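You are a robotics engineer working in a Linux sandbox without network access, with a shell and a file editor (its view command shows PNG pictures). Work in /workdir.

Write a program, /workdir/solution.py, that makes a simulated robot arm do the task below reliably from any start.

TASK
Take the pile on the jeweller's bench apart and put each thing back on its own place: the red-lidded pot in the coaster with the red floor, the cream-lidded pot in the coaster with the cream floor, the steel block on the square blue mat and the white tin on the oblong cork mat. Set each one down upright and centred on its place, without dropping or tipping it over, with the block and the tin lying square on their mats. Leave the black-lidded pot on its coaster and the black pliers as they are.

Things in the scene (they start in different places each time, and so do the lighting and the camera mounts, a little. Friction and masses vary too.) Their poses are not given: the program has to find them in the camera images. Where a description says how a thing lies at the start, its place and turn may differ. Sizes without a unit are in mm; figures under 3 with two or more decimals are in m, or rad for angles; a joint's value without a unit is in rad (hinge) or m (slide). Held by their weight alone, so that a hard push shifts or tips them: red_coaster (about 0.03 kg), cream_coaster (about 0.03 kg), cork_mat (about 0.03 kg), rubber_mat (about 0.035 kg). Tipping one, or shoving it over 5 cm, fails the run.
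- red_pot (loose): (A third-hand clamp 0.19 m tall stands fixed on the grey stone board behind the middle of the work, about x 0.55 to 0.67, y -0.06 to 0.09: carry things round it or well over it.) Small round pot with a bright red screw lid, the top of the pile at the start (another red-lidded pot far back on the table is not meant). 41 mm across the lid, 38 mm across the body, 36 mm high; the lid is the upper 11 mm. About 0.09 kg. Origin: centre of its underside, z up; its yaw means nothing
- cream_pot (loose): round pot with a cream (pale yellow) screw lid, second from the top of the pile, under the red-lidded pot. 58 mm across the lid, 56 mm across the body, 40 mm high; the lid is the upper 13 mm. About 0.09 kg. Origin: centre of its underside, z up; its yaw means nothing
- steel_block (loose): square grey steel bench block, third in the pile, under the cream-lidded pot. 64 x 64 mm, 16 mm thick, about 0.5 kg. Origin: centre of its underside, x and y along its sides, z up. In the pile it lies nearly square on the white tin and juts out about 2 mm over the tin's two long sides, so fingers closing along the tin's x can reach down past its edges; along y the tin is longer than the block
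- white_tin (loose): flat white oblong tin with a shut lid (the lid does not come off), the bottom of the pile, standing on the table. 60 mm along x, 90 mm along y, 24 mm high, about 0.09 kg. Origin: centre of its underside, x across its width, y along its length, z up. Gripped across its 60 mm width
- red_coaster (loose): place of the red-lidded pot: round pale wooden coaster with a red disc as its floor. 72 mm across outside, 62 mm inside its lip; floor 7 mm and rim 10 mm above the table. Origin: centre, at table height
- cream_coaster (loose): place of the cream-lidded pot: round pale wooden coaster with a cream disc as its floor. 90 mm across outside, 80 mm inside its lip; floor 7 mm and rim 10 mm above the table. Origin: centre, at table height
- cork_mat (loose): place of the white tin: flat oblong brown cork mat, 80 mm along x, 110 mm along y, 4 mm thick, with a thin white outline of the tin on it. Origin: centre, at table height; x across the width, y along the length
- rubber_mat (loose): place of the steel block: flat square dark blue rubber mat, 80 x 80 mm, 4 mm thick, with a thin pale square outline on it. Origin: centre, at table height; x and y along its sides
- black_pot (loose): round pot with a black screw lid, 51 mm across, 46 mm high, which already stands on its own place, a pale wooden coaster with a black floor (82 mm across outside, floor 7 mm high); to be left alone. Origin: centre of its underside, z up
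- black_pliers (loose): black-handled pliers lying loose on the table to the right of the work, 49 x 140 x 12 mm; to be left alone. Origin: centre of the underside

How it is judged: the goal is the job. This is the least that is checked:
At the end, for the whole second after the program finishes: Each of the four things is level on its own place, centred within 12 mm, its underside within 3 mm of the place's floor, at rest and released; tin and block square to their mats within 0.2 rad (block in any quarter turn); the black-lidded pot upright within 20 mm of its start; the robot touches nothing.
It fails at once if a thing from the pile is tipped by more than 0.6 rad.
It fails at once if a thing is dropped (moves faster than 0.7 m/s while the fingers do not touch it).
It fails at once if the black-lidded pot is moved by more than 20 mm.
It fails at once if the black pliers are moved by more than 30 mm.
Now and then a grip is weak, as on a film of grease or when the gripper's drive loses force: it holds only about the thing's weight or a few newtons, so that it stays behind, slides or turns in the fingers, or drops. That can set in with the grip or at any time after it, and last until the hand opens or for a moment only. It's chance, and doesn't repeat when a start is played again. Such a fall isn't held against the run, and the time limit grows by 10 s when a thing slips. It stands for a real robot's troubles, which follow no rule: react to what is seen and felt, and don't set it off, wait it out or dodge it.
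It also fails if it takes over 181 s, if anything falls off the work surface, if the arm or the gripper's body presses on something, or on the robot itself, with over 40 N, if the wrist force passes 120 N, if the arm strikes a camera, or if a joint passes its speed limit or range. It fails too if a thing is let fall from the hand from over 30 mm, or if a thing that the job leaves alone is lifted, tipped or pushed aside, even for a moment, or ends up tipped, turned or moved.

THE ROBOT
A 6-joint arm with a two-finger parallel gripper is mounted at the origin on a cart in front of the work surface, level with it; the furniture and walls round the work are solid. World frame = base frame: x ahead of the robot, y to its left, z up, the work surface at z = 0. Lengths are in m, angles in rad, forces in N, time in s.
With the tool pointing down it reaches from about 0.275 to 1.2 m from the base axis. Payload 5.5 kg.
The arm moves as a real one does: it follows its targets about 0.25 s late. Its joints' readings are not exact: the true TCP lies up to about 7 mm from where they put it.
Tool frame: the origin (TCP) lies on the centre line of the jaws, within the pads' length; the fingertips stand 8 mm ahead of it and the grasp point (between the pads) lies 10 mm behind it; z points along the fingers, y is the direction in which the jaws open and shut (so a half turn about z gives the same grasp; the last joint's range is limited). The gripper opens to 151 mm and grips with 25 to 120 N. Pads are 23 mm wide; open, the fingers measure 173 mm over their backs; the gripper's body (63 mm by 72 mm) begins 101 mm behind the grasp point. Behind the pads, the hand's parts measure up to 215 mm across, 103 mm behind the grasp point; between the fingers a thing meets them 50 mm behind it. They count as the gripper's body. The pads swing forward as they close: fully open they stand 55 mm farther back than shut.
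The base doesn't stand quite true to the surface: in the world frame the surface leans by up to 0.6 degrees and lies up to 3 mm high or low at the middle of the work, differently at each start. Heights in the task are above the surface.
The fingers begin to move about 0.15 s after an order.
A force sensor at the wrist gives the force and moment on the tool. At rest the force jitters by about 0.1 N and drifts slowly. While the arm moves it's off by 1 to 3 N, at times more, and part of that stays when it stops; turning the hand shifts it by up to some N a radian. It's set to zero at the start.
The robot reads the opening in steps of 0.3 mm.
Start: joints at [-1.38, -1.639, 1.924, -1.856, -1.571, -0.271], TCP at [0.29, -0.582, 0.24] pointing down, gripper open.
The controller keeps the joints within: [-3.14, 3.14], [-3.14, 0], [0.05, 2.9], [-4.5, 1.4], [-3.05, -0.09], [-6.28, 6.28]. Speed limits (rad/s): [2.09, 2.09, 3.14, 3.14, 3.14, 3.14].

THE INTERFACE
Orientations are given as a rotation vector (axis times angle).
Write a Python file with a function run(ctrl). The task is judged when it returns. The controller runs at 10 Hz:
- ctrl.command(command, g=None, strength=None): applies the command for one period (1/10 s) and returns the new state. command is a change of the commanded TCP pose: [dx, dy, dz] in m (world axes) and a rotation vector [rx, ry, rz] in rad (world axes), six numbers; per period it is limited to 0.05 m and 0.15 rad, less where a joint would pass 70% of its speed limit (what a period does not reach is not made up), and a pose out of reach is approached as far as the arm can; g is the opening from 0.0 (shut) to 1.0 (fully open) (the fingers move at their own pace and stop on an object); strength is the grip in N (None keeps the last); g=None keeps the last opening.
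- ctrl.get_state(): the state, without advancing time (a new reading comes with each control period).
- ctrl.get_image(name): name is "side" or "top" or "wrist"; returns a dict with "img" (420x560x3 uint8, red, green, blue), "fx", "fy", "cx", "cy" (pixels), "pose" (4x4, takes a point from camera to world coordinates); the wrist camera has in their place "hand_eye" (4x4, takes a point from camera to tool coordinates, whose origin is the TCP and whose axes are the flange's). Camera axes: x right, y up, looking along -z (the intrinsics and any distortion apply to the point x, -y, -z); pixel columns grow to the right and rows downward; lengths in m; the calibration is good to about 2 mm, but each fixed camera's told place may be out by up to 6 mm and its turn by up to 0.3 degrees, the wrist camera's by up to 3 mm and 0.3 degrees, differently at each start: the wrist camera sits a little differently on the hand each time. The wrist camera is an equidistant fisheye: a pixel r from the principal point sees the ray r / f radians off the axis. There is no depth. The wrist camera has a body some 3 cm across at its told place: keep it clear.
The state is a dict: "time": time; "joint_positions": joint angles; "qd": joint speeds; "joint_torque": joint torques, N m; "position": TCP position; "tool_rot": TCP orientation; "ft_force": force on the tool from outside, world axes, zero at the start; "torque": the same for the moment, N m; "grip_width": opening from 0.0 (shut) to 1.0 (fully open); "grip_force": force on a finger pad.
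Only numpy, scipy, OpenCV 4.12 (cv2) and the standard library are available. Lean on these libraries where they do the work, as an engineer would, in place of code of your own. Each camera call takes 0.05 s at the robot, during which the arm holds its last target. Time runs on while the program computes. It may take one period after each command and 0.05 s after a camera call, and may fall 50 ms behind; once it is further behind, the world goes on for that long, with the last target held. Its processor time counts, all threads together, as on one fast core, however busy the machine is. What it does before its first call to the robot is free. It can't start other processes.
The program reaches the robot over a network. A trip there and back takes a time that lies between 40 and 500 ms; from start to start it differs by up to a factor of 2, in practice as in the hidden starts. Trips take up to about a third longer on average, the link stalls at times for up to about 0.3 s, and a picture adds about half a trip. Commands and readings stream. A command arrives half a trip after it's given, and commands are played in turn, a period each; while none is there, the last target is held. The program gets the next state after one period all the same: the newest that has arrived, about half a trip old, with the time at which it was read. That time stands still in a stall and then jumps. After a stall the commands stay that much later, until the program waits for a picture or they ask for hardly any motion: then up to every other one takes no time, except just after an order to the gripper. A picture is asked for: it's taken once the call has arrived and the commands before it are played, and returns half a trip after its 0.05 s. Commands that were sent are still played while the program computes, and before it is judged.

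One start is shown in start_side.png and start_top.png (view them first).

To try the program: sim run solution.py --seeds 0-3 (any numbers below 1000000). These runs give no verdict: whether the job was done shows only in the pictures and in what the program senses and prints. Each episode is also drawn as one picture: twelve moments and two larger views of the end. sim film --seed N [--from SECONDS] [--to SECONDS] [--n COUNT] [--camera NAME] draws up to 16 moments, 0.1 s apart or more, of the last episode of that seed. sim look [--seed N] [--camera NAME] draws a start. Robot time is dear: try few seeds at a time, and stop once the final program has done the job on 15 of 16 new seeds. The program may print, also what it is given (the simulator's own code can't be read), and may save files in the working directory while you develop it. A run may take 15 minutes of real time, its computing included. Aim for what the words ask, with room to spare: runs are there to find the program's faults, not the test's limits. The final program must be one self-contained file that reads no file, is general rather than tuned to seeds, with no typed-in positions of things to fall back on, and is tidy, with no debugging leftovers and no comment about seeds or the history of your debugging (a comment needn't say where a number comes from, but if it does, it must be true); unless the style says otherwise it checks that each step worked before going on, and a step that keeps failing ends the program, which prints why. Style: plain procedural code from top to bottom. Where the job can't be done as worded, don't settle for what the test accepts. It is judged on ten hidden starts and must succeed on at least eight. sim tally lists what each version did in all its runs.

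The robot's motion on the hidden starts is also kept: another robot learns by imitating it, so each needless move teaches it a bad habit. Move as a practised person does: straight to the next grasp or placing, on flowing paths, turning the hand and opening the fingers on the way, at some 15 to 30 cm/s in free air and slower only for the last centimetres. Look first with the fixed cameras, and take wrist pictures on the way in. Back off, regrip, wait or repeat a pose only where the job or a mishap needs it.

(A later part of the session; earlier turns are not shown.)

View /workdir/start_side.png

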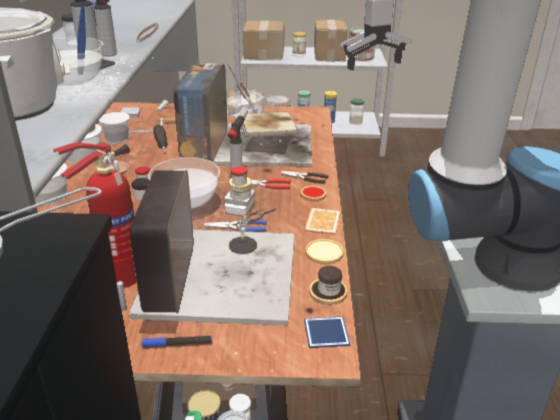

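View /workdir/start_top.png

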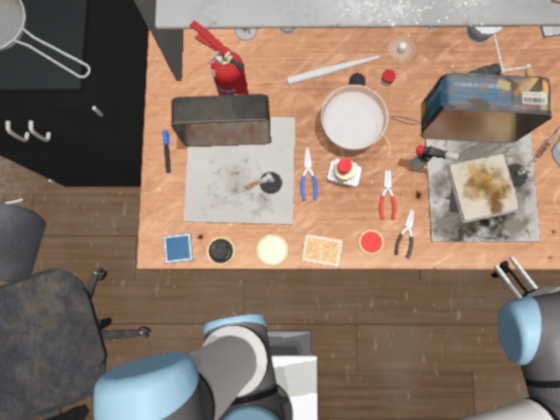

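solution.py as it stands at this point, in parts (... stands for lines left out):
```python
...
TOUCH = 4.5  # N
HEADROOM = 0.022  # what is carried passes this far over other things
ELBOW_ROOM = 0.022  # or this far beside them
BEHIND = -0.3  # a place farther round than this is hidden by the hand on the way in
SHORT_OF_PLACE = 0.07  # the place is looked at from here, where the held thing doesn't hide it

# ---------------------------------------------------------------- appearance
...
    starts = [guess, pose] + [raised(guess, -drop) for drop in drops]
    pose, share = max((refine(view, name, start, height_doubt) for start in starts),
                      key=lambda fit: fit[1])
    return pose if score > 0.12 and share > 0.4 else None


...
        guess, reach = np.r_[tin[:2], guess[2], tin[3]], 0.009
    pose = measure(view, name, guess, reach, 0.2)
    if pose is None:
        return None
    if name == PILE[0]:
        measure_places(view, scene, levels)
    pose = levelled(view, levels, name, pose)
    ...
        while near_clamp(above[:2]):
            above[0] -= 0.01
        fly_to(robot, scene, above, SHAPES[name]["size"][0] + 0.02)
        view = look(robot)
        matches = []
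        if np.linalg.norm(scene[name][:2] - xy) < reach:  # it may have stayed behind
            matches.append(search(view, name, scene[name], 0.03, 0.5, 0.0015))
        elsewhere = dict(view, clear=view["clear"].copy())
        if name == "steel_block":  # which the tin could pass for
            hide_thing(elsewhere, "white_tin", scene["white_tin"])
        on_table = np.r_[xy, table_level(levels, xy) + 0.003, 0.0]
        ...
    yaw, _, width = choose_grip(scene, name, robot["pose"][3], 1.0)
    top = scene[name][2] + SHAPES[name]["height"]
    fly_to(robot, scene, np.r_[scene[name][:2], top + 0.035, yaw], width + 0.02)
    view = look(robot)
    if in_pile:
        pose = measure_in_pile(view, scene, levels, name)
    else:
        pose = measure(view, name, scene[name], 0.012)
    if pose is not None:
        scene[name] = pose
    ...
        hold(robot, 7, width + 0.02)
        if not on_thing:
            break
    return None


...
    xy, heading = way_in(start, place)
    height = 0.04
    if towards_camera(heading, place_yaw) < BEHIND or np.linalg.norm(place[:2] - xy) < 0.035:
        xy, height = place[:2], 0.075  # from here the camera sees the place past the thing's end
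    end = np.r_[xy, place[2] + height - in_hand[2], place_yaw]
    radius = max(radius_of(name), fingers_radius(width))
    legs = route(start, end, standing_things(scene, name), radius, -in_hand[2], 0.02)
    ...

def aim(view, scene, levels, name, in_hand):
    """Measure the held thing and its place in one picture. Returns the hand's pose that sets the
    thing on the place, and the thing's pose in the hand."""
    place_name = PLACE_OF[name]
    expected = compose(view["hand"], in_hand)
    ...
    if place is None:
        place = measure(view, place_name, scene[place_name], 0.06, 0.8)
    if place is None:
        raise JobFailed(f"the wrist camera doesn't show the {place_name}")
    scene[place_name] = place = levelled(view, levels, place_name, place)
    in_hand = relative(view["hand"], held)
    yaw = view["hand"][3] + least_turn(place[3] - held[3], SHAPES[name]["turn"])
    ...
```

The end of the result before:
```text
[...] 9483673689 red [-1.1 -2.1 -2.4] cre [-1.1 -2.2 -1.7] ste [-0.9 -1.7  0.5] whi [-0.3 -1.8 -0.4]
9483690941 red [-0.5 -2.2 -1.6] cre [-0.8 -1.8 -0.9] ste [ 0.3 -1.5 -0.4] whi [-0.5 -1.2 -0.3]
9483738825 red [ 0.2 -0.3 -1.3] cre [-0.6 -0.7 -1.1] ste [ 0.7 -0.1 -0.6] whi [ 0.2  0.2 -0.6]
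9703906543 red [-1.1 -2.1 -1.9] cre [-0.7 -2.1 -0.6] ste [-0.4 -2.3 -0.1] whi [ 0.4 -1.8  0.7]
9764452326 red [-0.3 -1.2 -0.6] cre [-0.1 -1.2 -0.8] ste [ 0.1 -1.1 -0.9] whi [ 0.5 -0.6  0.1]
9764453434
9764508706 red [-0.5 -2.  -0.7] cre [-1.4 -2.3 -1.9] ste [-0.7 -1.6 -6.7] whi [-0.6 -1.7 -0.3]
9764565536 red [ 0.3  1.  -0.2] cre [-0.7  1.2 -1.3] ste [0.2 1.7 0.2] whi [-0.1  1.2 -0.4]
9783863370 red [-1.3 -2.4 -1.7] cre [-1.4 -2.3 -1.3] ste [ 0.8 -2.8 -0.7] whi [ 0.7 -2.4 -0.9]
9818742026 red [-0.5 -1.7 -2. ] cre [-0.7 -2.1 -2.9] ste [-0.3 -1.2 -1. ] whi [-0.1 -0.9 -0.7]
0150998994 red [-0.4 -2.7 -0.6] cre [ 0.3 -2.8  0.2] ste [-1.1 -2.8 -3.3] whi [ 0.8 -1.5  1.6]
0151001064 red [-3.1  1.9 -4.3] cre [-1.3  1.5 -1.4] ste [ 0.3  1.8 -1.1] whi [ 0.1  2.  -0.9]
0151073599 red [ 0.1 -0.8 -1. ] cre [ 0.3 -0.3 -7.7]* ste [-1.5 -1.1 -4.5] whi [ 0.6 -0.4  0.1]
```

```bash
cd /workdir; python3 - <<'E'
s=open('solution.py').read()
def rep(a,b):
    global s
    assert s.count(a)==1,(a,s.count(a)); s=s.replace(a,b)
def between(a,b,new):
    global s
    i=s.index(a); j=s.index(b,i) if b else len(s); s=s[:i]+new+s[j:]
rep("score > 0.12 and share > 0.4","score > 0.12 and share > 0.45")
rep('''        xy, height = place[:2], 0.075  # from here the camera sees the place past the thing's end
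''','''        xy, height = place[:2], OVER_PLACE
''')
rep("BEHIND = -0.3","OVER_PLACE = 0.075  # or from this high over it, where it shows past the held thing's end\nBEHIND = -0.3")
a=s.index("OVER_PLACE = 0.075"); b=s.index("SHORT_OF_PLACE = 0.07"); c=s.index("\n",b)+1
s=s[:a]+s[b:c]+s[a:b]+s[c:]
rep('''        raise JobFailed(f"the wrist camera doesn't show the {place_name}")
''','''        return None
''')
rep('''thing on the place, and the thing's pose in the hand."""''','''thing on the place and the thing's pose in the hand, or None if the place isn't seen."""''')
rep('''    view = look(robot)
    if not still_held(robot, width):
        return SLIPPED
    goal, in_hand = aim(view, scene, levels, name, in_hand)
    return PLACED if set_down(robot, scene, name, goal, in_hand, width) else SLIPPED
''','''    aimed = aim(look(robot), scene, levels, name, in_hand)
    if aimed is None:
        place = scene[PLACE_OF[name]]
        over = np.r_[place[:2], max(robot["pose"][2], place[2] + OVER_PLACE - in_hand[2]), place_yaw]
        follow(robot, [(over, FAST / 2)])
        aimed = aim(look(robot), scene, levels, name, in_hand)
    if not still_held(robot, width):
        return SLIPPED
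    if aimed is None:
        raise JobFailed(f"the wrist camera doesn't show the {PLACE_OF[name]}")
    return PLACED if set_down(robot, scene, name, *aimed, width) else SLIPPED
''')
open('solution.py','w').write(s)
E
awk 'length>104{print FILENAME": "FNR": "length}' solution.py; cat solution.py | head -420
```

```bash
cd /workdir; tail -n +421 solution.py
```

```text
solution.py: 214: 108
solution.py: 308: 113
solution.py: 570: 108
solution.py: 701: 113
solution.py: 736: 106
"""Take the pile on the jeweller's bench apart and set each thing on its own place.

The top camera finds everything roughly. The wrist camera measures each thing on the way in to
grasp it, and the held thing together with its place on the way in to set it down. The last
millimetres are felt with the force sensor.

A pose is an array [x, y, z, yaw]. A thing's pose is that of the centre of its underside, a
place's that of its centre at table height, the hand's that of the TCP, pointing down.
"""
import cv2
import numpy as np
from scipy.optimize import least_squares
from scipy.spatial.transform import Rotation

# ---------------------------------------------------------------- the job

# size and corner (radius) give the outline; depth is how far below the top the fingertips grip;
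# turn is the smallest turn that leaves the outline the same (0 for a round one).
SHAPES = {
    "red_pot": dict(size=(0.041, 0.041), corner=0.0205, height=0.036, turn=0, colour="red",
                    depth=0.022, strength=25),
    "cream_pot": dict(size=(0.058, 0.058), corner=0.029, height=0.040, turn=0, colour="cream",
                      depth=0.024, strength=25),
    "steel_block": dict(size=(0.064, 0.064), corner=0.002, height=0.016, turn=np.pi / 2,
                        colour="grey", depth=0.012, strength=40),
    "white_tin": dict(size=(0.060, 0.090), corner=0.010, height=0.024, turn=np.pi, colour="grey",
                      depth=0.015, strength=25),
    "black_pot": dict(size=(0.051, 0.051), corner=0.0255, height=0.053, turn=0, colour="black"),
    "red_coaster": dict(size=(0.072, 0.072), corner=0.036, height=0.010, floor=0.007, turn=0,
                        colour="red"),
    "cream_coaster": dict(size=(0.090, 0.090), corner=0.045, height=0.010, floor=0.007, turn=0,
                          colour="cream"),
    "rubber_mat": dict(size=(0.080, 0.080), corner=0.0, height=0.004, floor=0.004,
                       turn=np.pi / 2, colour="blue"),
    "cork_mat": dict(size=(0.080, 0.110), corner=0.0, height=0.004, floor=0.004, turn=np.pi,
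                     colour="cork"),
}
PLACE_OF = {"red_pot": "red_coaster", "cream_pot": "cream_coaster",
            "steel_block": "rubber_mat", "white_tin": "cork_mat"}
PILE = list(PLACE_OF)  # from the top down
UNDERSIDE = {name: sum(SHAPES[below]["height"] for below in PILE[i + 1:])
             for i, name in enumerate(PILE)}  # in the pile, above the table
ATTEMPTS = 5
CENTRED = 0.007  # a thing farther than this from the middle of its place is set down again
SQUARE = 0.12

# How a try at moving a thing can end.
PLACED = "it is set down"
MISSING = "it isn't where it was last seen"
NO_HOLD = "the fingers got no firm hold of it"
WEAK = "the grip went weak as it was lifted"
SLIPPED = "it slipped out of the fingers"
OFF_CENTRE = "it isn't seen centred on its place"

# The bench: the part that is searched, and the fixed scenery that the hand keeps clear of.
WORK_CENTRE, WORK_REACH = (0.55, -0.01), (0.16, 0.38)
CLAMP_X, CLAMP_Y, CLAMP_TOP = (0.55, 0.67), (-0.06, 0.09), 0.19
CLAMP_MARGIN = 0.085
BACK_X, BACK_TOP = 0.71, 0.09  # the clutter behind the work begins with the rim of a bowl

# ---------------------------------------------------------------- the robot

PERIOD = 0.1
MAX_OPENING = 0.151
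TIP_AHEAD = 0.008  # fingertips ahead of the TCP, when shut
LINK = 0.080  # the pads swing on links this long
PAD = 0.023  # width
FINGER, KNUCKLE = 0.011, 0.032  # how far these stand out beyond a pad's face
KNUCKLE_UP = 0.06  # knuckles above the fingertips
FAST, RISE, SINK, CREEP = 0.27, 0.11, 0.09, 0.0032  # m/s
CLIMB = 0.14  # m/s up or down on a slope; faster would cut the corners over things
TURN_RATE = 1.2  # rad/s
TOUCH = 4.5  # N
HEADROOM = 0.022  # what is carried passes this far over other things
ELBOW_ROOM = 0.022  # or this far beside them
SHORT_OF_PLACE = 0.07  # the place is looked at from here, where the held thing doesn't hide it
OVER_PLACE = 0.075  # or from this high over it, where it shows past the held thing's end
BEHIND = -0.3  # a place farther round than this is hidden by the hand on the way in

# ---------------------------------------------------------------- appearance

# Ranges of log(R/G) and log(G/B), which shadows leave nearly unchanged.
COLOURS = {"red": ((0.64, 9), (-0.7, 0.7)), "cream": ((-0.1, 0.17), (0.06, 0.75)),
           "blue": ((-9, -0.03), (-9, -0.08)), "cork": ((0.03, 0.42), (0.3, 1.2)),
           "grey": ((-0.1, 0.14), (-0.1, 0.16)), "black": ((-0.25, 0.3), (-0.25, 0.3))}

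YAW_STEP = 0.1  # of the search

# Which part of an outline shows, by how far the line of sight leans towards its outside.
ALL, FAR, NEAR, FLANK, FACING = (-9, 9), (-9, 0), (0, 9), (0, 0.1), (0.14, 9)
# Weights on R, G and B whose sum is greater inside an edge than outside; ANY takes any contrast.
REDDER, GREENER, YELLOWER, BLUER = (1, -1, 0), (-1, 1, 0), (-1, 2, -1), (-1, 0, 1)
LESS_BLUE, BRIGHTER, DARKER, ANY = (1, 0, -1), (1, 0, 0), (-1, 0, 0), (0, 0, 0)
# Edges as they appear: width, length, corner radius (all mm), height (mm), part, contrast.
# A lid's near edge is left out, because the stripe of the pot's label runs just beside it.
EDGES = {
    "red_pot": [(39.6, 39.6, 19.8, 36, FAR, REDDER), (39.6, 39.6, 19.8, 25, FLANK, REDDER),
                (37.6, 37.6, 18.8, 0, FACING, BLUER)],
    "cream_pot": [(58, 58, 29, 40, FAR, YELLOWER), (58, 58, 29, 27, FLANK, YELLOWER),
                  (56, 56, 28, 0, FACING, BLUER)],
    "steel_block": [(64, 64, 2, 16, ALL, ANY), (64, 64, 2, 0, FACING, ANY)],
    "white_tin": [(59.6, 89.6, 10, 24, ALL, ANY), (57, 87, 9, 0, FACING, ANY)],
    "black_pot": [(82, 82, 41, 10, ALL, YELLOWER), (72, 72, 36, 10, ALL, DARKER)],
    "red_coaster": [(62, 62, 31, 7, FAR, REDDER), (62, 62, 31, 10, NEAR, REDDER),
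                    (71.6, 71.6, 35.8, 10, FAR, YELLOWER), (71.6, 71.6, 35.8, 2, NEAR, YELLOWER)],
    "cream_coaster": [(80, 80, 40, 7, FAR, GREENER), (80, 80, 40, 10, NEAR, GREENER),
                      (89.7, 89.7, 44.85, 10, FAR, YELLOWER), (89.7, 89.7, 44.85, 2, NEAR, YELLOWER)],
    "rubber_mat": [(75.2, 75.2, 0, 4, ALL, BRIGHTER), (68.2, 68.2, 0, 4, ALL, DARKER)],
    "cork_mat": [(71.2, 101.2, 0, 4, ALL, BLUER), (64.2, 94.2, 0, 4, ALL, LESS_BLUE)],
}
# In the top camera's coarser picture the thin lines on the mats blur.
TOP_EDGES = dict(EDGES, rubber_mat=[(79, 79, 0, 4, ALL, BLUER)],
                 cork_mat=[(75, 105, 0, 4, ALL, BLUER), (61, 91, 0, 4, ALL, LESS_BLUE)])
# How far out the height of each may be when it's judged from its size in a wrist picture.
HEIGHT_ERROR = {"red_pot": 0.002, "cream_pot": 0.0016, "steel_block": 0.001, "white_tin": 0.0008,
                "red_coaster": 0.0015, "cream_coaster": 0.0015, "rubber_mat": 0.0007,
                "cork_mat": 0.0007}


class JobFailed(Exception):
    """The job can't go on; the message says why."""


# ---------------------------------------------------------------- geometry

def turned(xy, yaw):
    c, s = np.cos(yaw), np.sin(yaw)
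    return np.asarray(xy) @ np.array([[c, s], [-s, c]])


def least_turn(angle, turn):
    """The smallest angle that equals `angle` up to multiples of `turn` (0: any angle does)."""
    return (angle + turn / 2) % turn - turn / 2 if turn else 0.0


def to_world(points, pose):
    return np.c_[turned(points[:, :2], pose[3]), points[:, 2]] + pose[:3]


def compose(frame, local):
    return frame + np.r_[turned(local[:2], frame[3]), local[2:]]


def relative(frame, pose):
    step = pose - frame
    return np.r_[turned(step[:2], -frame[3]), step[2:]]


def raised(pose, height):
    return pose + (0, 0, height, 0)


def outline(size, corner, spacing=0.003):
    """Points round a rectangle with rounded corners, in order, and their outward normals."""
    points, normals = [], []
    for quarter in range(4):
        a, b = size[quarter % 2] / 2 - corner, size[1 - quarter % 2] / 2 - corner
        along = np.linspace(-b, b, int(2 * b / spacing) + 2)[1:-1]
        angles = np.linspace(0, np.pi / 2, int(corner * np.pi / 2 / spacing) + 1)[:-1]
        arc = np.c_[np.cos(angles), np.sin(angles)]
        points.append(turned(np.r_[np.c_[np.full_like(along, a + corner), along],
                                   (a, b) + corner * arc], quarter * np.pi / 2))
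        normals.append(turned(np.r_[np.tile((1.0, 0.0), (len(along), 1)), arc],
                              quarter * np.pi / 2))
    return np.vstack(points), np.vstack(normals)


def radius_of(name):
    shape = SHAPES[name]
    return np.hypot(*(np.array(shape["size"]) / 2 - shape["corner"])) + shape["corner"]


def fingers_radius(opening):
    return np.hypot(opening / 2 + FINGER, PAD / 2)


def tip_below_tcp(opening):
    return TIP_AHEAD - LINK + np.sqrt(LINK ** 2 - (opening / 2 + 0.0005) ** 2)


# ---------------------------------------------------------------- seeing

def make_view(picture, pose, fisheye):
    """A picture with the camera's pose, and a mask of the pixels in which the scene shows."""
    rgb = picture["img"].astype(np.float32)
    return dict(rgb=rgb, pose=pose, fisheye=fisheye, edges=EDGES if fisheye else TOP_EDGES,
                clear=np.ones(rgb.shape[:2], np.float32),
                focal=np.array([picture["fx"], -picture["fy"]]),
                centre=np.array([picture["cx"], picture["cy"]]))


def project(view, points):
    local = (points - view["pose"][:3, 3]) @ view["pose"][:3, :3]
    if view["fisheye"]:
        off_axis = np.hypot(local[..., 0], local[..., 1]) + 1e-9
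        scale = np.arctan2(off_axis, -local[..., 2]) / off_axis
    else:
        scale = -1 / local[..., 2]
    return view["centre"] + view["focal"] * local[..., :2] * scale[..., None]


def sample(image, pixels):
    return cv2.remap(image, pixels.astype(np.float32), None, cv2.INTER_LINEAR)


def hide(view, points):
    """Mask the convex body spanned by these world points."""
    hull = cv2.convexHull(np.round(project(view, points)).astype(np.int32))
    cv2.fillConvexPoly(view["clear"], hull, 0.0)


def hide_hand(view, hand, opening):
    tip, pad = -tip_below_tcp(opening), opening / 2
    fingers = [(0.013, pad - 0.001, pad + 0.013, tip - 0.003), (0.013, pad - 0.001, pad + 0.02, tip + 0.06)]
    links = [(0.022, pad, pad + KNUCKLE + 0.003, tip + 0.05), (0.022, 0.0, 0.04, 0.16)]
    for part in (fingers, links):
        for side in (-1, 1):
            corners = [(sign * x, side * y, z) for x, inner, outer, z in part
                       for y in (inner, outer) for sign in (-1, 1)]
            hide(view, to_world(np.array(corners), hand))


def hide_thing(view, name, pose):
    shape = SHAPES[name]
    rim = outline(np.add(shape["size"], 0.004), shape["corner"] + 0.002)[0]
    hide(view, to_world(np.vstack([np.c_[rim, np.full(len(rim), z)]
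                                   for z in (0, shape["height"])]), pose))


def visible_edges(view, name, pose):
    """Points, normals (both in the thing's frame) and colour weights of the edges in view."""
    towards = turned(view["pose"][:2, 3] - pose[:2], -pose[3])
    found = []
    for *millimetres, (least, most), weights in view["edges"][name]:
        width, length, corner, z = np.array(millimetres) / 1000
        points, normals = outline((width, length), corner)
        lean = ((towards - points) * normals).sum(1) / (view["pose"][2, 3] - pose[2] - z)
        keep = (least < lean) & (lean <= most)
        count = len(points)
        found.append(np.c_[points, np.full(count, z), normals, np.zeros(count),
                           np.tile(weights, (count, 1))][keep])
    return np.hsplit(np.vstack(found), 3)


def colour_mask(rgb, colour):
    log = np.log(rgb + 4)
    (low_a, high_a), (low_b, high_b) = COLOURS[colour]
    a, b = log[..., 0] - log[..., 1], log[..., 1] - log[..., 2]
    mask = (a > low_a) & (a < high_a) & (b > low_b) & (b < high_b)
    dark = rgb.max(-1) < (135 if colour == "black" else 45)
    return (mask & (dark if colour == "black" else ~dark)).astype(np.float32)


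def edge_field(rgb, weights):
    """A vector per pixel, of length near 1 on any distinct edge. It points down the gradient of the
    weighted colours; for ANY it gives the gradient's direction as a double angle."""
    log = np.log(rgb + 16)
    if any(weights):
        channels = log @ np.float32(weights)
    else:
        channels = 3 * log - 2.4 * log.mean(-1, keepdims=True)  # colour counts more than brightness
    gx = cv2.Sobel(channels, cv2.CV_32F, 0, 1, scale=1 / 8)
    gy = cv2.Sobel(channels, cv2.CV_32F, 1, 0, scale=1 / 8)
    if any(weights):
        return -np.dstack([gx, gy]) / np.sqrt(gx * gx + gy * gy + 0.05 ** 2)[..., None]
    xx, yy, xy = (gx * gx).sum(-1), (gy * gy).sum(-1), (gx * gy).sum(-1)
    return np.dstack([xx - yy, 2 * xy]) / (xx + yy + 0.08 ** 2)[..., None]


def footprint(name, yaw, margin, cell, half):
    """The thing's outline, grown by `margin` and filled, on a square of 2 * half + 1 cells."""
    shape = SHAPES[name]
    rim = outline(np.add(shape["size"], 2 * margin), max(shape["corner"] + margin, 0.0))[0]
    cells = np.round(turned(rim, yaw)[:, ::-1] / cell).astype(np.int32) + half
    return cv2.fillConvexPoly(np.zeros((2 * half + 1, 2 * half + 1), np.float32), cells, 1.0)


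def search(view, name, guess, reach, yaw_reach, cell, alone=False):
    """Match edges and colour on a plan view round `guess`. Returns the best pose and its score.
    With `alone`, the thing's colour counts against it outside its outline."""
    shape, camera = SHAPES[name], view["pose"][:3, 3]
    level = guess[2] + shape["height"]
    half = int((radius_of(name) + 0.018) / cell)
    steps = (np.broadcast_to(reach, 2) / cell).astype(int)
    xs, ys = (guess[i] + cell * np.arange(-steps[i] - half, steps[i] + half + 1) for i in (0, 1))
    pixels = project(view, np.stack(np.meshgrid(xs, ys, [level], indexing="ij"), -1)[:, :, 0])
    rgb = sample(view["rgb"], pixels)
    clear = cv2.erode(sample(view["clear"], pixels), None)
    coloured = colour_mask(rgb, shape["colour"]) * clear
    contrasts = {max(edge[-1], tuple(-w for w in edge[-1])) for edge in view["edges"][name]}
    fields = {contrast: cv2.GaussianBlur(edge_field(rgb, contrast) * clear[..., None], (0, 0), 0.7)
              for contrast in contrasts}
    count = int(min(yaw_reach, shape["turn"] / 2) / YAW_STEP)
    best_pose, best_score = guess, -1.0
    for yaw in guess[3] + YAW_STEP * np.arange(-count, count + 1):
        face = footprint(name, yaw, -0.004, cell, half)
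        template = face / face.sum()
        if alone:
            ring = footprint(name, yaw, 0.01, cell, half) - footprint(name, yaw, 0.0, cell, half)
            template -= ring / ring.sum()
        scores = 0.3 * cv2.matchTemplate(coloured, template, cv2.TM_CCORR)
        pose = np.r_[guess[:3], yaw]
        points, normals, weights = visible_edges(view, name, pose)
        rays = to_world(points, pose) - camera
        on_plan = camera[:2] + rays[:, :2] * ((level - camera[2]) / rays[:, 2:]) - pose[:2]
        cells = np.clip(np.round(on_plan / cell).astype(int) + half, 0, 2 * half)
        for contrast, field in fields.items():
            sign = (weights == contrast).all(1) * 1.0 - (weights == np.negative(contrast)).all(1) * any(contrast)
            angle = (np.arctan2(normals[:, 1], normals[:, 0]) + yaw) * (1 if any(contrast) else 2)
            template = np.zeros((*face.shape, 2), np.float32)
            np.add.at(template, tuple(cells.T), np.c_[sign * np.cos(angle), sign * np.sin(angle)])
            scores += 0.7 / len(points) * cv2.matchTemplate(field, template, cv2.TM_CCORR)
        _, score, _, (column, row) = cv2.minMaxLoc(scores)
        if score > best_score:
            best_pose, best_score = np.array([xs[row + half], ys[column + half], guess[2], yaw]), score
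    return best_pose, best_score


def find_edges(view, points, normals, weights, window):
    """Look across each expected edge. Returns where the edge is, the direction looked in, which
    points are in view, and which of them have an edge."""
    pixels = project(view, points)
    along = project(view, points + 0.001 * np.cross((0, 0, 1), normals)) - pixels
    across = along[:, ::-1] * (1, -1) / np.linalg.norm(along, axis=1, keepdims=True)
    across *= np.sign((across * (project(view, points + 0.001 * normals) - pixels)).sum(1))[:, None]
    offsets = np.arange(-window - 1, window + 1.01, 0.5)
    lines = pixels[:, None] + offsets[:, None] * across[:, None]
    in_view = sample(view["clear"], lines[:, 2:-2]).min(1) > 0.99
    rgb = sample(view["rgb"], lines)
    step = (rgb[:, :-2] - rgb[:, 2:]) / (rgb.mean(1, keepdims=True) + 16)
    unsigned = np.linalg.norm(3 * step - 2.4 * step.mean(-1, keepdims=True), axis=-1) / 2
    strength = np.where(weights.any(1)[:, None], (step * weights[:, None]).sum(-1), unsigned)
    before, middle, after = strength[:, :-2], strength[:, 1:-1], strength[:, 2:]
    peaks = (middle >= before) & (middle > after) & (middle > 0.035)
    nearness = np.exp(-(offsets[2:-2] / window) ** 2)
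    pick = np.arange(len(points)), np.argmax(peaks * np.sqrt(np.abs(middle)) * nearness, axis=1)
    bend = np.minimum(before[pick] - 2 * middle[pick] + after[pick], -1e-6)
    shift = offsets[2:-2][pick[1]] + 0.25 * np.clip((before[pick] - after[pick]) / bend, -1, 1)
    return pixels + shift[:, None] * across, across, in_view, in_view & peaks.any(1)


def refine(view, name, pose, height_doubt):
    """Fit the pose to the edges in the picture. Its height follows from the known size, or is kept
    if `height_doubt` is 0.
    Returns the pose and the share of the visible outline that lies on an edge."""
    start, change = pose.copy(), np.zeros(4)
    doubt = np.array([0.01, 0.01, height_doubt, 0.3])
    for window in (3.0, 2.0, 2.0):
        points, normals, weights = visible_edges(view, name, pose)
        found, across, in_view, seen = find_edges(
            view, to_world(points, pose), to_world(normals, pose * (0, 0, 0, 1)), weights, window)
        if seen.sum() < 15:
            return start, 0.0

        def misfit(trial):
            pixels = project(view, to_world(points[seen], start + trial * doubt))
            return np.r_[((pixels - found[seen]) * across[seen]).sum(1), 0.4 * trial]

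        fit = least_squares(misfit, change, loss="cauchy", f_scale=0.2 * window, max_nfev=8)
        change = fit.x
        pose = start + change * doubt
    if not SHAPES[name]["turn"]:
        pose[3] = start[3]
    return pose, (np.abs(fit.fun[:-4]) < 0.8).sum() / in_view.sum()


def measure(view, name, guess, reach, yaw_reach=0.25, height_doubt=0.006, drops=()):
    """The pose of a thing near `guess`, or one of `drops` below it, in a wrist picture.
    None if it isn't there."""
    pose, score = search(view, name, guess, reach, yaw_reach, 0.001 if reach < 0.04 else 0.0015)
    starts = [guess, pose] + [raised(guess, -drop) for drop in drops]
    pose, share = max((refine(view, name, start, height_doubt) for start in starts),
                      key=lambda fit: fit[1])
    return pose if score > 0.12 and share > 0.45 else None


def has_its_colour(view, name, pose):
    shape = SHAPES[name]
    ring = 0.8 * outline(shape["size"], shape["corner"])[0]
    pixels = project(view, to_world(np.c_[ring, np.full(len(ring), shape["height"])], pose))
    return colour_mask(sample(view["rgb"], pixels[None]), shape["colour"]).mean() > 0.5


def edges_in_view(view, name, pose):
    """The edge points and normals, and which of them nothing hides."""
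    points, normals, _ = visible_edges(view, name, pose)
    return points, normals, sample(view["clear"], project(view, to_world(points, pose))[None])[0] > 0.5


def in_full_view(view, name, pose):
    return edges_in_view(view, name, pose)[2].mean() > 0.95


def size_doubt(view, name, pose):
    """How many times less sure the apparent size is than with the whole outline in view."""
    points, normals, clear = edges_in_view(view, name, pose)
    rows = np.c_[normals[:, :2], (points * normals).sum(1) / radius_of(name)]
    part, whole = (np.linalg.inv(r.T @ r + 1e-3 * np.eye(3))[2, 2] for r in (rows[clear], rows))
    return np.sqrt(part / whole)


def at_height(view, name, pose, z):
    """The pose moved along the line of sight until it is at height z."""
    sight = raised(pose, SHAPES[name]["height"])[:3] - view["pose"][:3, 3]
    return pose + np.r_[sight * (z - pose[2]) / sight[2], 0.0]


def level_terms(xy):
    """The table's height, as the arm finds it, is a weighted sum of these: an offset, two slopes,
    and the arm's error that grows with its reach."""
    return np.r_[0.006, 0.008 * (xy - WORK_CENTRE), 0.008 * (np.hypot(*xy) - WORK_CENTRE[0])]


def table_level(levels, xy):
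    """The table's height at xy, from all readings (xy, height, error) so far."""
    rows = np.vstack([np.eye(4)] + [level_terms(at) / error for at, _, error in levels])
    values = np.r_[np.zeros(4), [height / error for _, height, error in levels]]
    return level_terms(xy) @ np.linalg.lstsq(rows, values, rcond=None)[0]
```

```text
def levelled(view, levels, name, pose):
    """Count a measured place, or thing in the pile, as a reading of the table's height.
    Returns its pose at the height that all readings agree on."""
    underside = UNDERSIDE.get(name, 0.0)
    error = np.hypot(HEIGHT_ERROR[name] * size_doubt(view, name, pose) ** 1.5,
                     0.006 * np.linalg.norm(pose[:2] - view["pose"][:2, 3]))
    levels.append((pose[:2], pose[2] - underside, error))
    pose = at_height(view, name, pose, table_level(levels, pose[:2]) + underside)
    return refine(view, name, pose, 0.0)[0]


def survey(ctrl):
    """Rough poses of everything, from the top camera."""
    picture = ctrl.get_image("top")
    view = make_view(picture, picture["pose"], False)
    hide(view, np.array([(x, y, z) for x in CLAMP_X for y in CLAMP_Y for z in (0, CLAMP_TOP)]))
    scene = {}
    for name in ("red_coaster", "red_pot", "rubber_mat", "black_pot", "cream_coaster", "cork_mat"):
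        guess = np.r_[WORK_CENTRE, UNDERSIDE.get(name, 0.0), 0.0]
        pose, score = search(view, name, guess, WORK_REACH, np.pi, 0.0025, alone=True)
        if score < 0.25:
            raise JobFailed(f"the top camera doesn't show the {name}")
        scene[name] = pose
        rim = outline((0.09, 0.09), 0.045)[0]  # nothing else lies this near
        hide(view, to_world(np.c_[rim, np.zeros(len(rim))], pose * (1, 1, 0, 1)))
    for name in PILE[1:]:
        scene[name] = np.r_[scene["red_pot"][:2], UNDERSIDE[name], 0.0]
    return scene


# ---------------------------------------------------------------- moving

def tool_matrix(state):
    matrix = np.eye(4)
    matrix[:3, :3] = Rotation.from_rotvec(state["tool_rot"]).as_matrix()
    matrix[:3, 3] = state["position"]
    return matrix


def opening_of(robot):
    return robot["state"]["grip_width"] * MAX_OPENING


def command(robot, pose, opening=None):
    """Command the hand to `pose` for one period."""
    dx, dy, dz, turn = pose - robot["pose"]
    g = None if opening is None else opening / MAX_OPENING
    robot["state"] = robot["ctrl"].command([dx, dy, dz, 0, 0, turn], g=g, strength=robot["strength"])
    robot["pose"] = pose


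def hold(robot, periods, opening=None):
    for _ in range(periods):
        command(robot, robot["pose"], opening)


def flowing_path(start, legs):
    """One pose per period along (pose, speed) legs, with the corners and both ends smoothed."""
    poses, times = [start], [0.0]
    for pose, speed in legs:
        step = pose - poses[-1]
        times.append(times[-1] + max(np.linalg.norm(step[:3]) / speed, abs(step[2]) / CLIMB,
                                     abs(step[3]) / TURN_RATE, 1e-6))
        poses.append(pose)
    kernel = np.hanning(9)[1:-1] / np.hanning(9).sum()
    periods = int(times[-1] / PERIOD) + 1
    clock = np.arange(-5, periods + 7) * times[-1] / periods
    return np.transpose([np.convolve(np.interp(clock, times, axis), kernel, "valid")
                         for axis in np.transpose(poses)])


def still_held(robot, width):
    return opening_of(robot) > width - 0.006


def grip_is_firm(robot):
    return robot["state"]["grip_force"] > 0.7 * robot["strength"]


def stop_sinking(robot, opening):
    """Hold the hand at the height it has reached, which lags behind its target."""
    x, y, z, yaw = robot["pose"]
    command(robot, np.array([x, y, max(z, robot["state"]["position"][2]), yaw]), opening)


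def follow(robot, legs, opening=None, go_on=lambda: True):
    """Move along the legs, setting the opening on the way. False if `go_on` called a halt."""
    path = flowing_path(robot["pose"], legs)
    for i, pose in enumerate(path):
        command(robot, pose, opening if i >= min(len(path) // 2, 8) else None)
        if not go_on():
            return False
    return True


def lower_and_release(robot, legs, lowest, speed, width):
    """Follow the legs, then sink at `speed` until the held thing is felt to rest on something or
    the hand is at height `lowest`, and let go. False if the thing was lost before."""
    resting = robot["state"]["ft_force"][2]
    path = flowing_path(robot["pose"], legs)
    drops = np.arange(speed * PERIOD, path[-1][2] - lowest, speed * PERIOD)
    for pose in [*path, *(raised(path[-1], -drop) for drop in drops)]:
        command(robot, pose)
        if not still_held(robot, width):
            return False
        low = robot["state"]["position"][2] < lowest + 0.03
        touch = TOUCH if grip_is_firm(robot) else TOUCH / 2  # a weak grip slides before that
        if low and robot["state"]["ft_force"][2] - resting > touch:
            stop_sinking(robot, width + 0.018)
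            return True
    hold(robot, 1, width + 0.018)
    return True


def look(robot):
    """A wrist picture, once the arm has all but caught up with its target."""
    hold(robot, 3)
    before = robot["state"]
    picture = robot["ctrl"].get_image("wrist")
    robot["state"] = robot["ctrl"].get_state()
    tool = tool_matrix(robot["state"])
    tool[:3, 3] += 0.2 * (before["position"] - tool[:3, 3])  # the picture falls between the readings
    view = make_view(picture, tool @ picture["hand_eye"], True)
    yaw = robot["pose"][3]
    yaw += least_turn(np.arctan2(tool[1, 0], tool[0, 0]) - yaw, 2 * np.pi)
    view["hand"] = np.r_[tool[:3, 3], yaw]
    hide_hand(view, view["hand"], opening_of(robot))
    return view


# ---------------------------------------------------------------- planning

def standing_things(scene, skip=None):
    """Rows of x, y, radius and top for what stands on the bench."""
    return np.array([(*pose[:2], radius_of(name), pose[2] + SHAPES[name]["height"])
                     for name, pose in scene.items() if name != skip])


def back_clutter():
    return np.array([(BACK_X, y, 0.0, BACK_TOP) for y in np.arange(-0.4, 0.4, 0.02)])


def hand_clearance(obstacles, xy, yaw, opening, tip_z):
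    """The gap between the obstacles and the hand, standing at xy with its tips at tip_z."""
    local = np.abs(turned(obstacles[:, :2] - xy, -yaw))
    gaps = []
    for half, bottom in (((PAD / 2, opening / 2 + FINGER), tip_z),
                         ((0.02, opening / 2 + KNUCKLE), tip_z + KNUCKLE_UP)):
        beyond = local - half
        gap = np.linalg.norm(np.maximum(beyond, 0), axis=1) + np.minimum(beyond.max(1), 0) - obstacles[:, 2]
        gaps.append(np.maximum(gap, bottom - obstacles[:, 3]).min())
    return min(gaps)


def near_clamp(points):
    """Whether the hand, turned any way, could touch the clamp from one of these points (x, y)."""
    low, high = np.transpose([CLAMP_X, CLAMP_Y])
    return np.linalg.norm(points - np.clip(points, low, high), axis=-1).min() < CLAMP_MARGIN


def ground_track(start, end):
    """Corners of the way from start to end (x, y) that passes in front of the clamp."""
    lane = CLAMP_X[0] - CLAMP_MARGIN - 0.005
    corners = [start]
    for y in sorted((CLAMP_Y[0] - 0.06, CLAMP_Y[1] + 0.06), key=lambda y: abs(y - start[1])):
        last = corners[-1]
        if (last[1] - y) * (end[1] - y) < 0 and near_clamp(np.linspace(last, end, 40)):
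            if last[0] + (end[0] - last[0]) * (y - last[1]) / (end[1] - last[1]) > lane:
                corners.append(np.array([lane, y]))
    return np.array(corners + [end])


def distances_along(track):
    return np.r_[0, np.cumsum(np.linalg.norm(np.diff(track, axis=0), axis=1) + 1e-6)]


def route(start, end, obstacles, radius, hang, lift):
    """Legs from start to above end, as low as clears the obstacles, for a load (or bare fingers)
    of this radius that hangs this far below the TCP. It begins by rising at least `lift`."""
    track = ground_track(start[:2], end[:2])
    marks = distances_along(track)
    way = np.union1d(marks, np.linspace(0, marks[-1], 40))
    xy = np.transpose([np.interp(way, marks, axis) for axis in track.T])
    obstacles = np.vstack([obstacles, back_clutter()])
    gaps = np.linalg.norm(xy[:, None] - obstacles[:, :2], axis=2) - obstacles[:, 2]
    tops = np.maximum(np.where(gaps < radius + ELBOW_ROOM, obstacles[:, 3], 0.012),
                      np.where(gaps < 0.085, obstacles[:, 3] - KNUCKLE_UP - 0.01, 0))
    needed = tops.max(1) + HEADROOM + hang
    needed[0], needed[-1] = max(needed[0], start[2] + lift), max(needed[-1], end[2])
    crest = [0]  # a string drawn taut over the needed heights
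    while crest[-1] < len(way) - 1:
        i = crest[-1]
        slopes = (needed[i + 1:] - needed[i]) / (way[i + 1:] - way[i])
        crest.append(len(way) - 1 - int(np.argmax(slopes[::-1])))
    poses = np.c_[xy, np.interp(way, way[crest], needed[crest]),
                  np.interp(way, (0, way[-1]), (start[3], end[3]))]
    corners = np.union1d(crest, np.searchsorted(way, marks))
    return [(poses[i], FAST if i else RISE) for i in corners]


def way_in(start, place):
    """The point (x, y) on the way from start at which the place is looked at, and the heading
    from there to the place."""
    track = ground_track(start[:2], place[:2])
    marks = distances_along(track)
    at = marks[-1] - min(SHORT_OF_PLACE, 0.55 * marks[-1])
    xy = np.array([np.interp(at, marks, axis) for axis in track.T])
    return xy, (place[:2] - xy) / (np.linalg.norm(place[:2] - xy) + 1e-9)


def towards_camera(heading, yaw):
    """1 if the heading leads out under the wrist camera, -1 if it leads behind the hand."""
    return turned(heading, -yaw)[0]


def choose_grip(scene, name, hand_yaw, turn_cost):
    """The hand's yaw at the thing and at its place, and the width gripped, that leave the hand
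    room and the camera a view of the place, with the least turning. `turn_cost` is per radian
    turned before the grasp: less on the way there than once the hand has arrived."""
    shape, thing, place = SHAPES[name], scene[name], scene[PLACE_OF[name]]
    clamp = [(x, y, 0.0, CLAMP_TOP) for x in np.linspace(*CLAMP_X, 5) for y in np.linspace(*CLAMP_Y, 7)]
    others = standing_things(scene, name)
    others = others[(others[:, 3] > 0.02) & (np.linalg.norm(others[:, :2] - thing[:2], axis=1) > 0.03)]
    obstacles = np.vstack([others, back_clutter(), clamp])
    tip = shape["height"] - shape["depth"]
    _, heading = way_in(thing, place)

    def crowding(pose, yaw, opening, tip_z):
        return 800 * max(0.0, 0.015 - hand_clearance(obstacles, pose[:2], yaw, opening, tip_z))

    step = np.pi / 2 if shape["turn"] else np.pi / 12
    turns = step * np.arange(-round(2 * np.pi / step), round(2 * np.pi / step) + 1)
    at_thing = thing[3] if shape["turn"] else hand_yaw
    at_place = place[3] if shape["turn"] else hand_yaw
    options = []
    for grasp_turn in turns[np.abs(at_thing + turns) < 3.3]:
        # The jaws close along the tool's y, so they span the thing's x after a quarter turn.
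        lengthwise = abs(np.cos(grasp_turn)) > 0.5
        width = shape["size"][int(lengthwise)]
        grasp_yaw = at_thing + grasp_turn
        cost = (turn_cost * abs(grasp_yaw - hand_yaw) + 4.5 * (lengthwise and shape["turn"] > 0)
                + crowding(thing, grasp_yaw, width + 0.02, thing[2] + tip))
        for place_turn in turns[np.abs(at_place + turns) < 3.3]:
            if abs(least_turn(place_turn - grasp_turn, shape["turn"])) > 0.1:
                continue
            place_yaw = at_place + place_turn
            ahead = towards_camera(heading, place_yaw)
            hidden = 1.0 * (ahead < BEHIND) if shape["turn"] else 3.0 * max(0.0, 0.4 - ahead)
            options.append((cost + 1.3 * abs(place_yaw - grasp_yaw) + hidden
                            + crowding(place, place_yaw, width + 0.014, place[2] + tip),
                            grasp_yaw, place_yaw, width))
    return min(options)[1:]


# ---------------------------------------------------------------- the steps of the job

def fly_to(robot, scene, pose, opening):
    """Bring the empty hand to `pose`, over whatever stands in the way."""
    radius = fingers_radius(max(opening, opening_of(robot)))
    hang = TIP_AHEAD + 0.006  # the fingers must be well clear of a thing just set down
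    legs = route(robot["pose"], pose, standing_things(scene), radius, hang, 0.0)
    follow(robot, legs, opening)


def measure_places(view, scene, levels):
    """Measure the places that are in full view."""
    for name in PLACE_OF.values():
        if in_full_view(view, name, scene[name]):
            pose = measure(view, name, scene[name], 0.022, 0.1)
            if pose is not None:
                scene[name] = levelled(view, levels, name, pose)


def measure_in_pile(view, scene, levels, name):
    """Measure the top thing of the pile, and update what lies under it. None if it isn't there."""
    guess, reach = scene[name], 0.025
    if name == "steel_block":
        # The tin's ends would pass for the block's edges, so find them first and mask them.
        tin, _ = search(view, "white_tin", scene["white_tin"], 0.014, np.pi, 0.0015, alone=True)
        for side in (-1, 1):
            end = [(x, side * y, SHAPES["white_tin"]["height"]) for x in (-0.027, 0.027) for y in (0.042, 0.056)]
            hide(view, to_world(np.array(end), tin))
        scene["white_tin"] = tin
        guess, reach = np.r_[tin[:2], guess[2], tin[3]], 0.009
    pose = measure(view, name, guess, reach, 0.2)
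    if pose is None:
        return None
    if name == PILE[0]:
        measure_places(view, scene, levels)
    pose = levelled(view, levels, name, pose)
    for below in PILE[PILE.index(name) + 1:]:
        scene[below] = np.r_[pose[:2], pose[2] - UNDERSIDE[name] + UNDERSIDE[below], scene[below][3]]
    if name == "cream_pot":
        hide_thing(view, name, pose)
        tin, _ = search(view, "white_tin", scene["white_tin"], 0.012, np.pi, 0.0015, alone=True)
        scene["steel_block"][3] = scene["white_tin"][3] = tin[3]
    return pose


def find_again(robot, scene, levels, name, xy):
    """Look round xy for a thing that slipped or was shifted, and record where it is, and where
    the things are that it may have knocked."""
    for height, reach in ((0.13, 0.13), (0.22, 0.26)):
        above = np.r_[xy - turned((0.03, 0), robot["pose"][3]), height, robot["pose"][3]]
        while near_clamp(above[:2]):
            above[0] -= 0.01
        fly_to(robot, scene, above, SHAPES[name]["size"][0] + 0.02)
        view = look(robot)
        matches = []
        if np.linalg.norm(scene[name][:2] - xy) < reach:  # it may have stayed behind
            matches.append(search(view, name, scene[name], 0.03, 0.5, 0.0015))
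        elsewhere = dict(view, clear=view["clear"].copy())
        if name == "steel_block":  # which the tin could pass for
            hide_thing(elsewhere, "white_tin", scene["white_tin"])
        on_table = np.r_[xy, table_level(levels, xy) + 0.003, 0.0]
        matches.append(search(elsewhere, name, on_table, reach, np.pi, 0.002, alone=name.endswith("pot")))
        fits = [(*refine(view, name, pose, 0.015), score) for pose, score in matches]
        pose, share, score = max(fits, key=lambda fit: fit[1] * fit[2])
        if score > 0.35 and share > 0.55 and has_its_colour(view, name, pose):
            scene[name] = pose
            hide_thing(view, name, pose)
            for other in PILE[:PILE.index(name)]:
                if in_full_view(view, other, scene[other]):
                    seen = measure(view, other, scene[other], 0.03, 0.5, height_doubt=0.0)
                    scene[other] = scene[other] if seen is None else seen
            return
    raise JobFailed(f"the {name} is nowhere to be seen standing upright")


def approach(robot, scene, levels, name, in_pile):
    """Come in over the thing and measure it. False if it isn't where it was thought to be."""
    yaw, _, width = choose_grip(scene, name, robot["pose"][3], 1.0)
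    top = scene[name][2] + SHAPES[name]["height"]
    fly_to(robot, scene, np.r_[scene[name][:2], top + 0.035, yaw], width + 0.02)
    view = look(robot)
    if in_pile:
        pose = measure_in_pile(view, scene, levels, name)
    else:
        pose = measure(view, name, scene[name], 0.012)
    if pose is not None:
        scene[name] = pose
    return pose is not None


def squeeze(robot, opening):
    """Close the fingers from this opening and wait until they have stopped."""
    hold(robot, 3, 0.0)
    for _ in range(15):
        before = robot["state"]
        hold(robot, 1)
        closed_by = (before["grip_width"] - robot["state"]["grip_width"]) * MAX_OPENING
        stopped = robot["state"]["time"] > before["time"] + PERIOD / 2 and closed_by < 0.0005
        if opening_of(robot) < opening - 0.008 and (grip_is_firm(robot) or stopped):
            return


def grasp(robot, scene, name):
    """Go down round the thing and grip it. Returns the hand's yaw for the place and the thing's
    pose in the hand, or None if the fingers got no firm hold of it."""
    shape, thing = SHAPES[name], scene[name]
    yaw, place_yaw, width = choose_grip(scene, name, robot["pose"][3], 2.0)
    tip_z = thing[2] + shape["height"] - shape["depth"]
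    pose = np.r_[thing[:2], tip_z + tip_below_tcp(width), yaw]
    lined_up = np.r_[pose[:2], max(pose[2], robot["pose"][2] - 0.008), yaw]
    robot["strength"] = shape["strength"]
    follow(robot, [(lined_up, SINK), (pose, SINK)], width + 0.02)
    for _ in range(2):
        squeeze(robot, width + 0.02)
        on_thing = -0.0045 < opening_of(robot) - width < 0.003
        if on_thing and grip_is_firm(robot):
            return place_yaw, relative(np.r_[robot["state"]["position"], yaw], thing)
        hold(robot, 7, width + 0.02)
        if not on_thing:
            break
    return None


def carry(robot, scene, name, place_yaw, in_hand, width):
    """Lift the thing and bring it to where its place can be looked at. False if it was lost, or
    if the grip went weak while it was still over the spot it came from."""
    start, place = robot["pose"], scene[PLACE_OF[name]]
    xy, heading = way_in(start, place)
    height = 0.04
    if towards_camera(heading, place_yaw) < BEHIND or np.linalg.norm(place[:2] - xy) < 0.035:
        xy, height = place[:2], OVER_PLACE
    end = np.r_[xy, place[2] + height - in_hand[2], place_yaw]
    radius = max(radius_of(name), fingers_radius(width))
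    legs = route(start, end, standing_things(scene, name), radius, -in_hand[2], 0.02)

    def go_on():
        under_way = np.linalg.norm(robot["pose"][:2] - start[:2]) > 0.012
        return still_held(robot, width) and (under_way or grip_is_firm(robot))

    return follow(robot, legs, go_on=go_on)


def aim(view, scene, levels, name, in_hand):
    """Measure the held thing and its place in one picture. Returns the hand's pose that sets the
    thing on the place and the thing's pose in the hand, or None if the place isn't seen."""
    place_name = PLACE_OF[name]
    expected = compose(view["hand"], in_hand)
    held = measure(view, name, expected, 0.012, 0.1, drops=(0.005, 0.01, 0.015))
    if held is None:
        held = expected
    elif held[2] - expected[2] > -2.5 * HEIGHT_ERROR[name]:  # it hasn't slid down
        trust = 1 / (1 + (HEIGHT_ERROR[name] / 0.001) ** 2)
        held = at_height(view, name, held, expected[2] + trust * min(held[2] - expected[2], 0.001))
    hide_thing(view, name, held)
    place = measure(view, place_name, scene[place_name], 0.025)
    if place is None:
        place = measure(view, place_name, scene[place_name], 0.06, 0.8)
    if place is None:
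        return None
    scene[place_name] = place = levelled(view, levels, place_name, place)
    in_hand = relative(view["hand"], held)
    yaw = view["hand"][3] + least_turn(place[3] - held[3], SHAPES[name]["turn"])
    floor = place[2] + SHAPES[place_name]["floor"]
    return np.r_[place[:2] - turned(in_hand[:2], yaw), floor - in_hand[2], yaw], in_hand


def set_down(robot, scene, name, goal, in_hand, width):
    """Lower the thing onto its place and let go. False if it was lost."""
    obstacles = standing_things(scene, name)
    obstacles = obstacles[obstacles[:, 3] > 0.02]
    radius = max(radius_of(name), fingers_radius(width))
    legs = route(robot["pose"], raised(goal, 0.02), obstacles, radius, -in_hand[2], 0.0)
    legs += [(raised(goal, 0.008), SINK), (raised(goal, 0.002), SINK / 3)]
    if not lower_and_release(robot, legs, goal[2] - 0.007, CREEP, width):
        return False
    scene[name] = compose(goal, in_hand)
    return True


def on_its_place(scene, name):
    x, y, _, yaw = scene[name] - scene[PLACE_OF[name]]
    return np.hypot(x, y) < CENTRED and abs(least_turn(yaw, SHAPES[name]["turn"])) < SQUARE


def transfer(robot, scene, levels, name, place_yaw, in_hand):
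    """Carry the gripped thing to its place and set it down. Returns PLACED, WEAK or SLIPPED."""
    start, width = robot["pose"], opening_of(robot)
    if not carry(robot, scene, name, place_yaw, in_hand, width):
        if not still_held(robot, width):
            return SLIPPED
        back = np.r_[start[:2], robot["pose"][2], start[3]]
        return WEAK if lower_and_release(robot, [(back, SINK)], start[2], 3 * CREEP, width) else SLIPPED
    aimed = aim(look(robot), scene, levels, name, in_hand)
    if aimed is None:
        place = scene[PLACE_OF[name]]
        over = np.r_[place[:2], max(robot["pose"][2], place[2] + OVER_PLACE - in_hand[2]), place_yaw]
        follow(robot, [(over, FAST / 2)])
        aimed = aim(look(robot), scene, levels, name, in_hand)
    if not still_held(robot, width):
        return SLIPPED
    if aimed is None:
        raise JobFailed(f"the wrist camera doesn't show the {PLACE_OF[name]}")
    return PLACED if set_down(robot, scene, name, *aimed, width) else SLIPPED


def put_back(robot, scene, levels, name, in_pile):
    """Move one thing to its place, trying again after a mishap."""
    outcome = None
    for _ in range(ATTEMPTS):
        # After a weak grip the open fingers still stand round the thing.
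        if outcome != WEAK and not approach(robot, scene, levels, name, in_pile):
            outcome = MISSING
        elif on_its_place(scene, name):
            return
        else:
            grip = grasp(robot, scene, name)
            outcome = NO_HOLD if grip is None else transfer(robot, scene, levels, name, *grip)
        if outcome == PLACED:
            seen = measure(look(robot), name, scene[name], 0.012, 0.2, height_doubt=0.0)
            if seen is not None:
                scene[name] = seen
                if on_its_place(scene, name):
                    return
            outcome = OFF_CENTRE
        print(f"{name}: {outcome}")
        if outcome == MISSING:
            find_again(robot, scene, levels, name, scene[name][:2])
        elif outcome == SLIPPED:
            stop_sinking(robot, None)
            find_again(robot, scene, levels, name, robot["state"]["position"][:2])
        in_pile = in_pile and outcome in (NO_HOLD, WEAK)
    raise JobFailed(f"the {name} isn't on its place after {ATTEMPTS} tries: {outcome}")


def run(ctrl):
    state = ctrl.get_state()
    tool = tool_matrix(state)
    pose = np.r_[tool[:3, 3], np.arctan2(tool[1, 0], tool[0, 0])]
    robot = dict(ctrl=ctrl, state=state, pose=pose, strength=None)
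    levels = []
    try:
        scene = survey(ctrl)
        for name in PILE:
            put_back(robot, scene, levels, name, in_pile=True)
        for name in PILE:
            if not on_its_place(scene, name):  # knocked by a thing that slipped
                put_back(robot, scene, levels, name, in_pile=False)
    except JobFailed as reason:
        print(f"Stopped: {reason}.")
        return
    follow(robot, [(raised(robot["pose"], 0.07), RISE)])
    print("All four things are on their places.")
```

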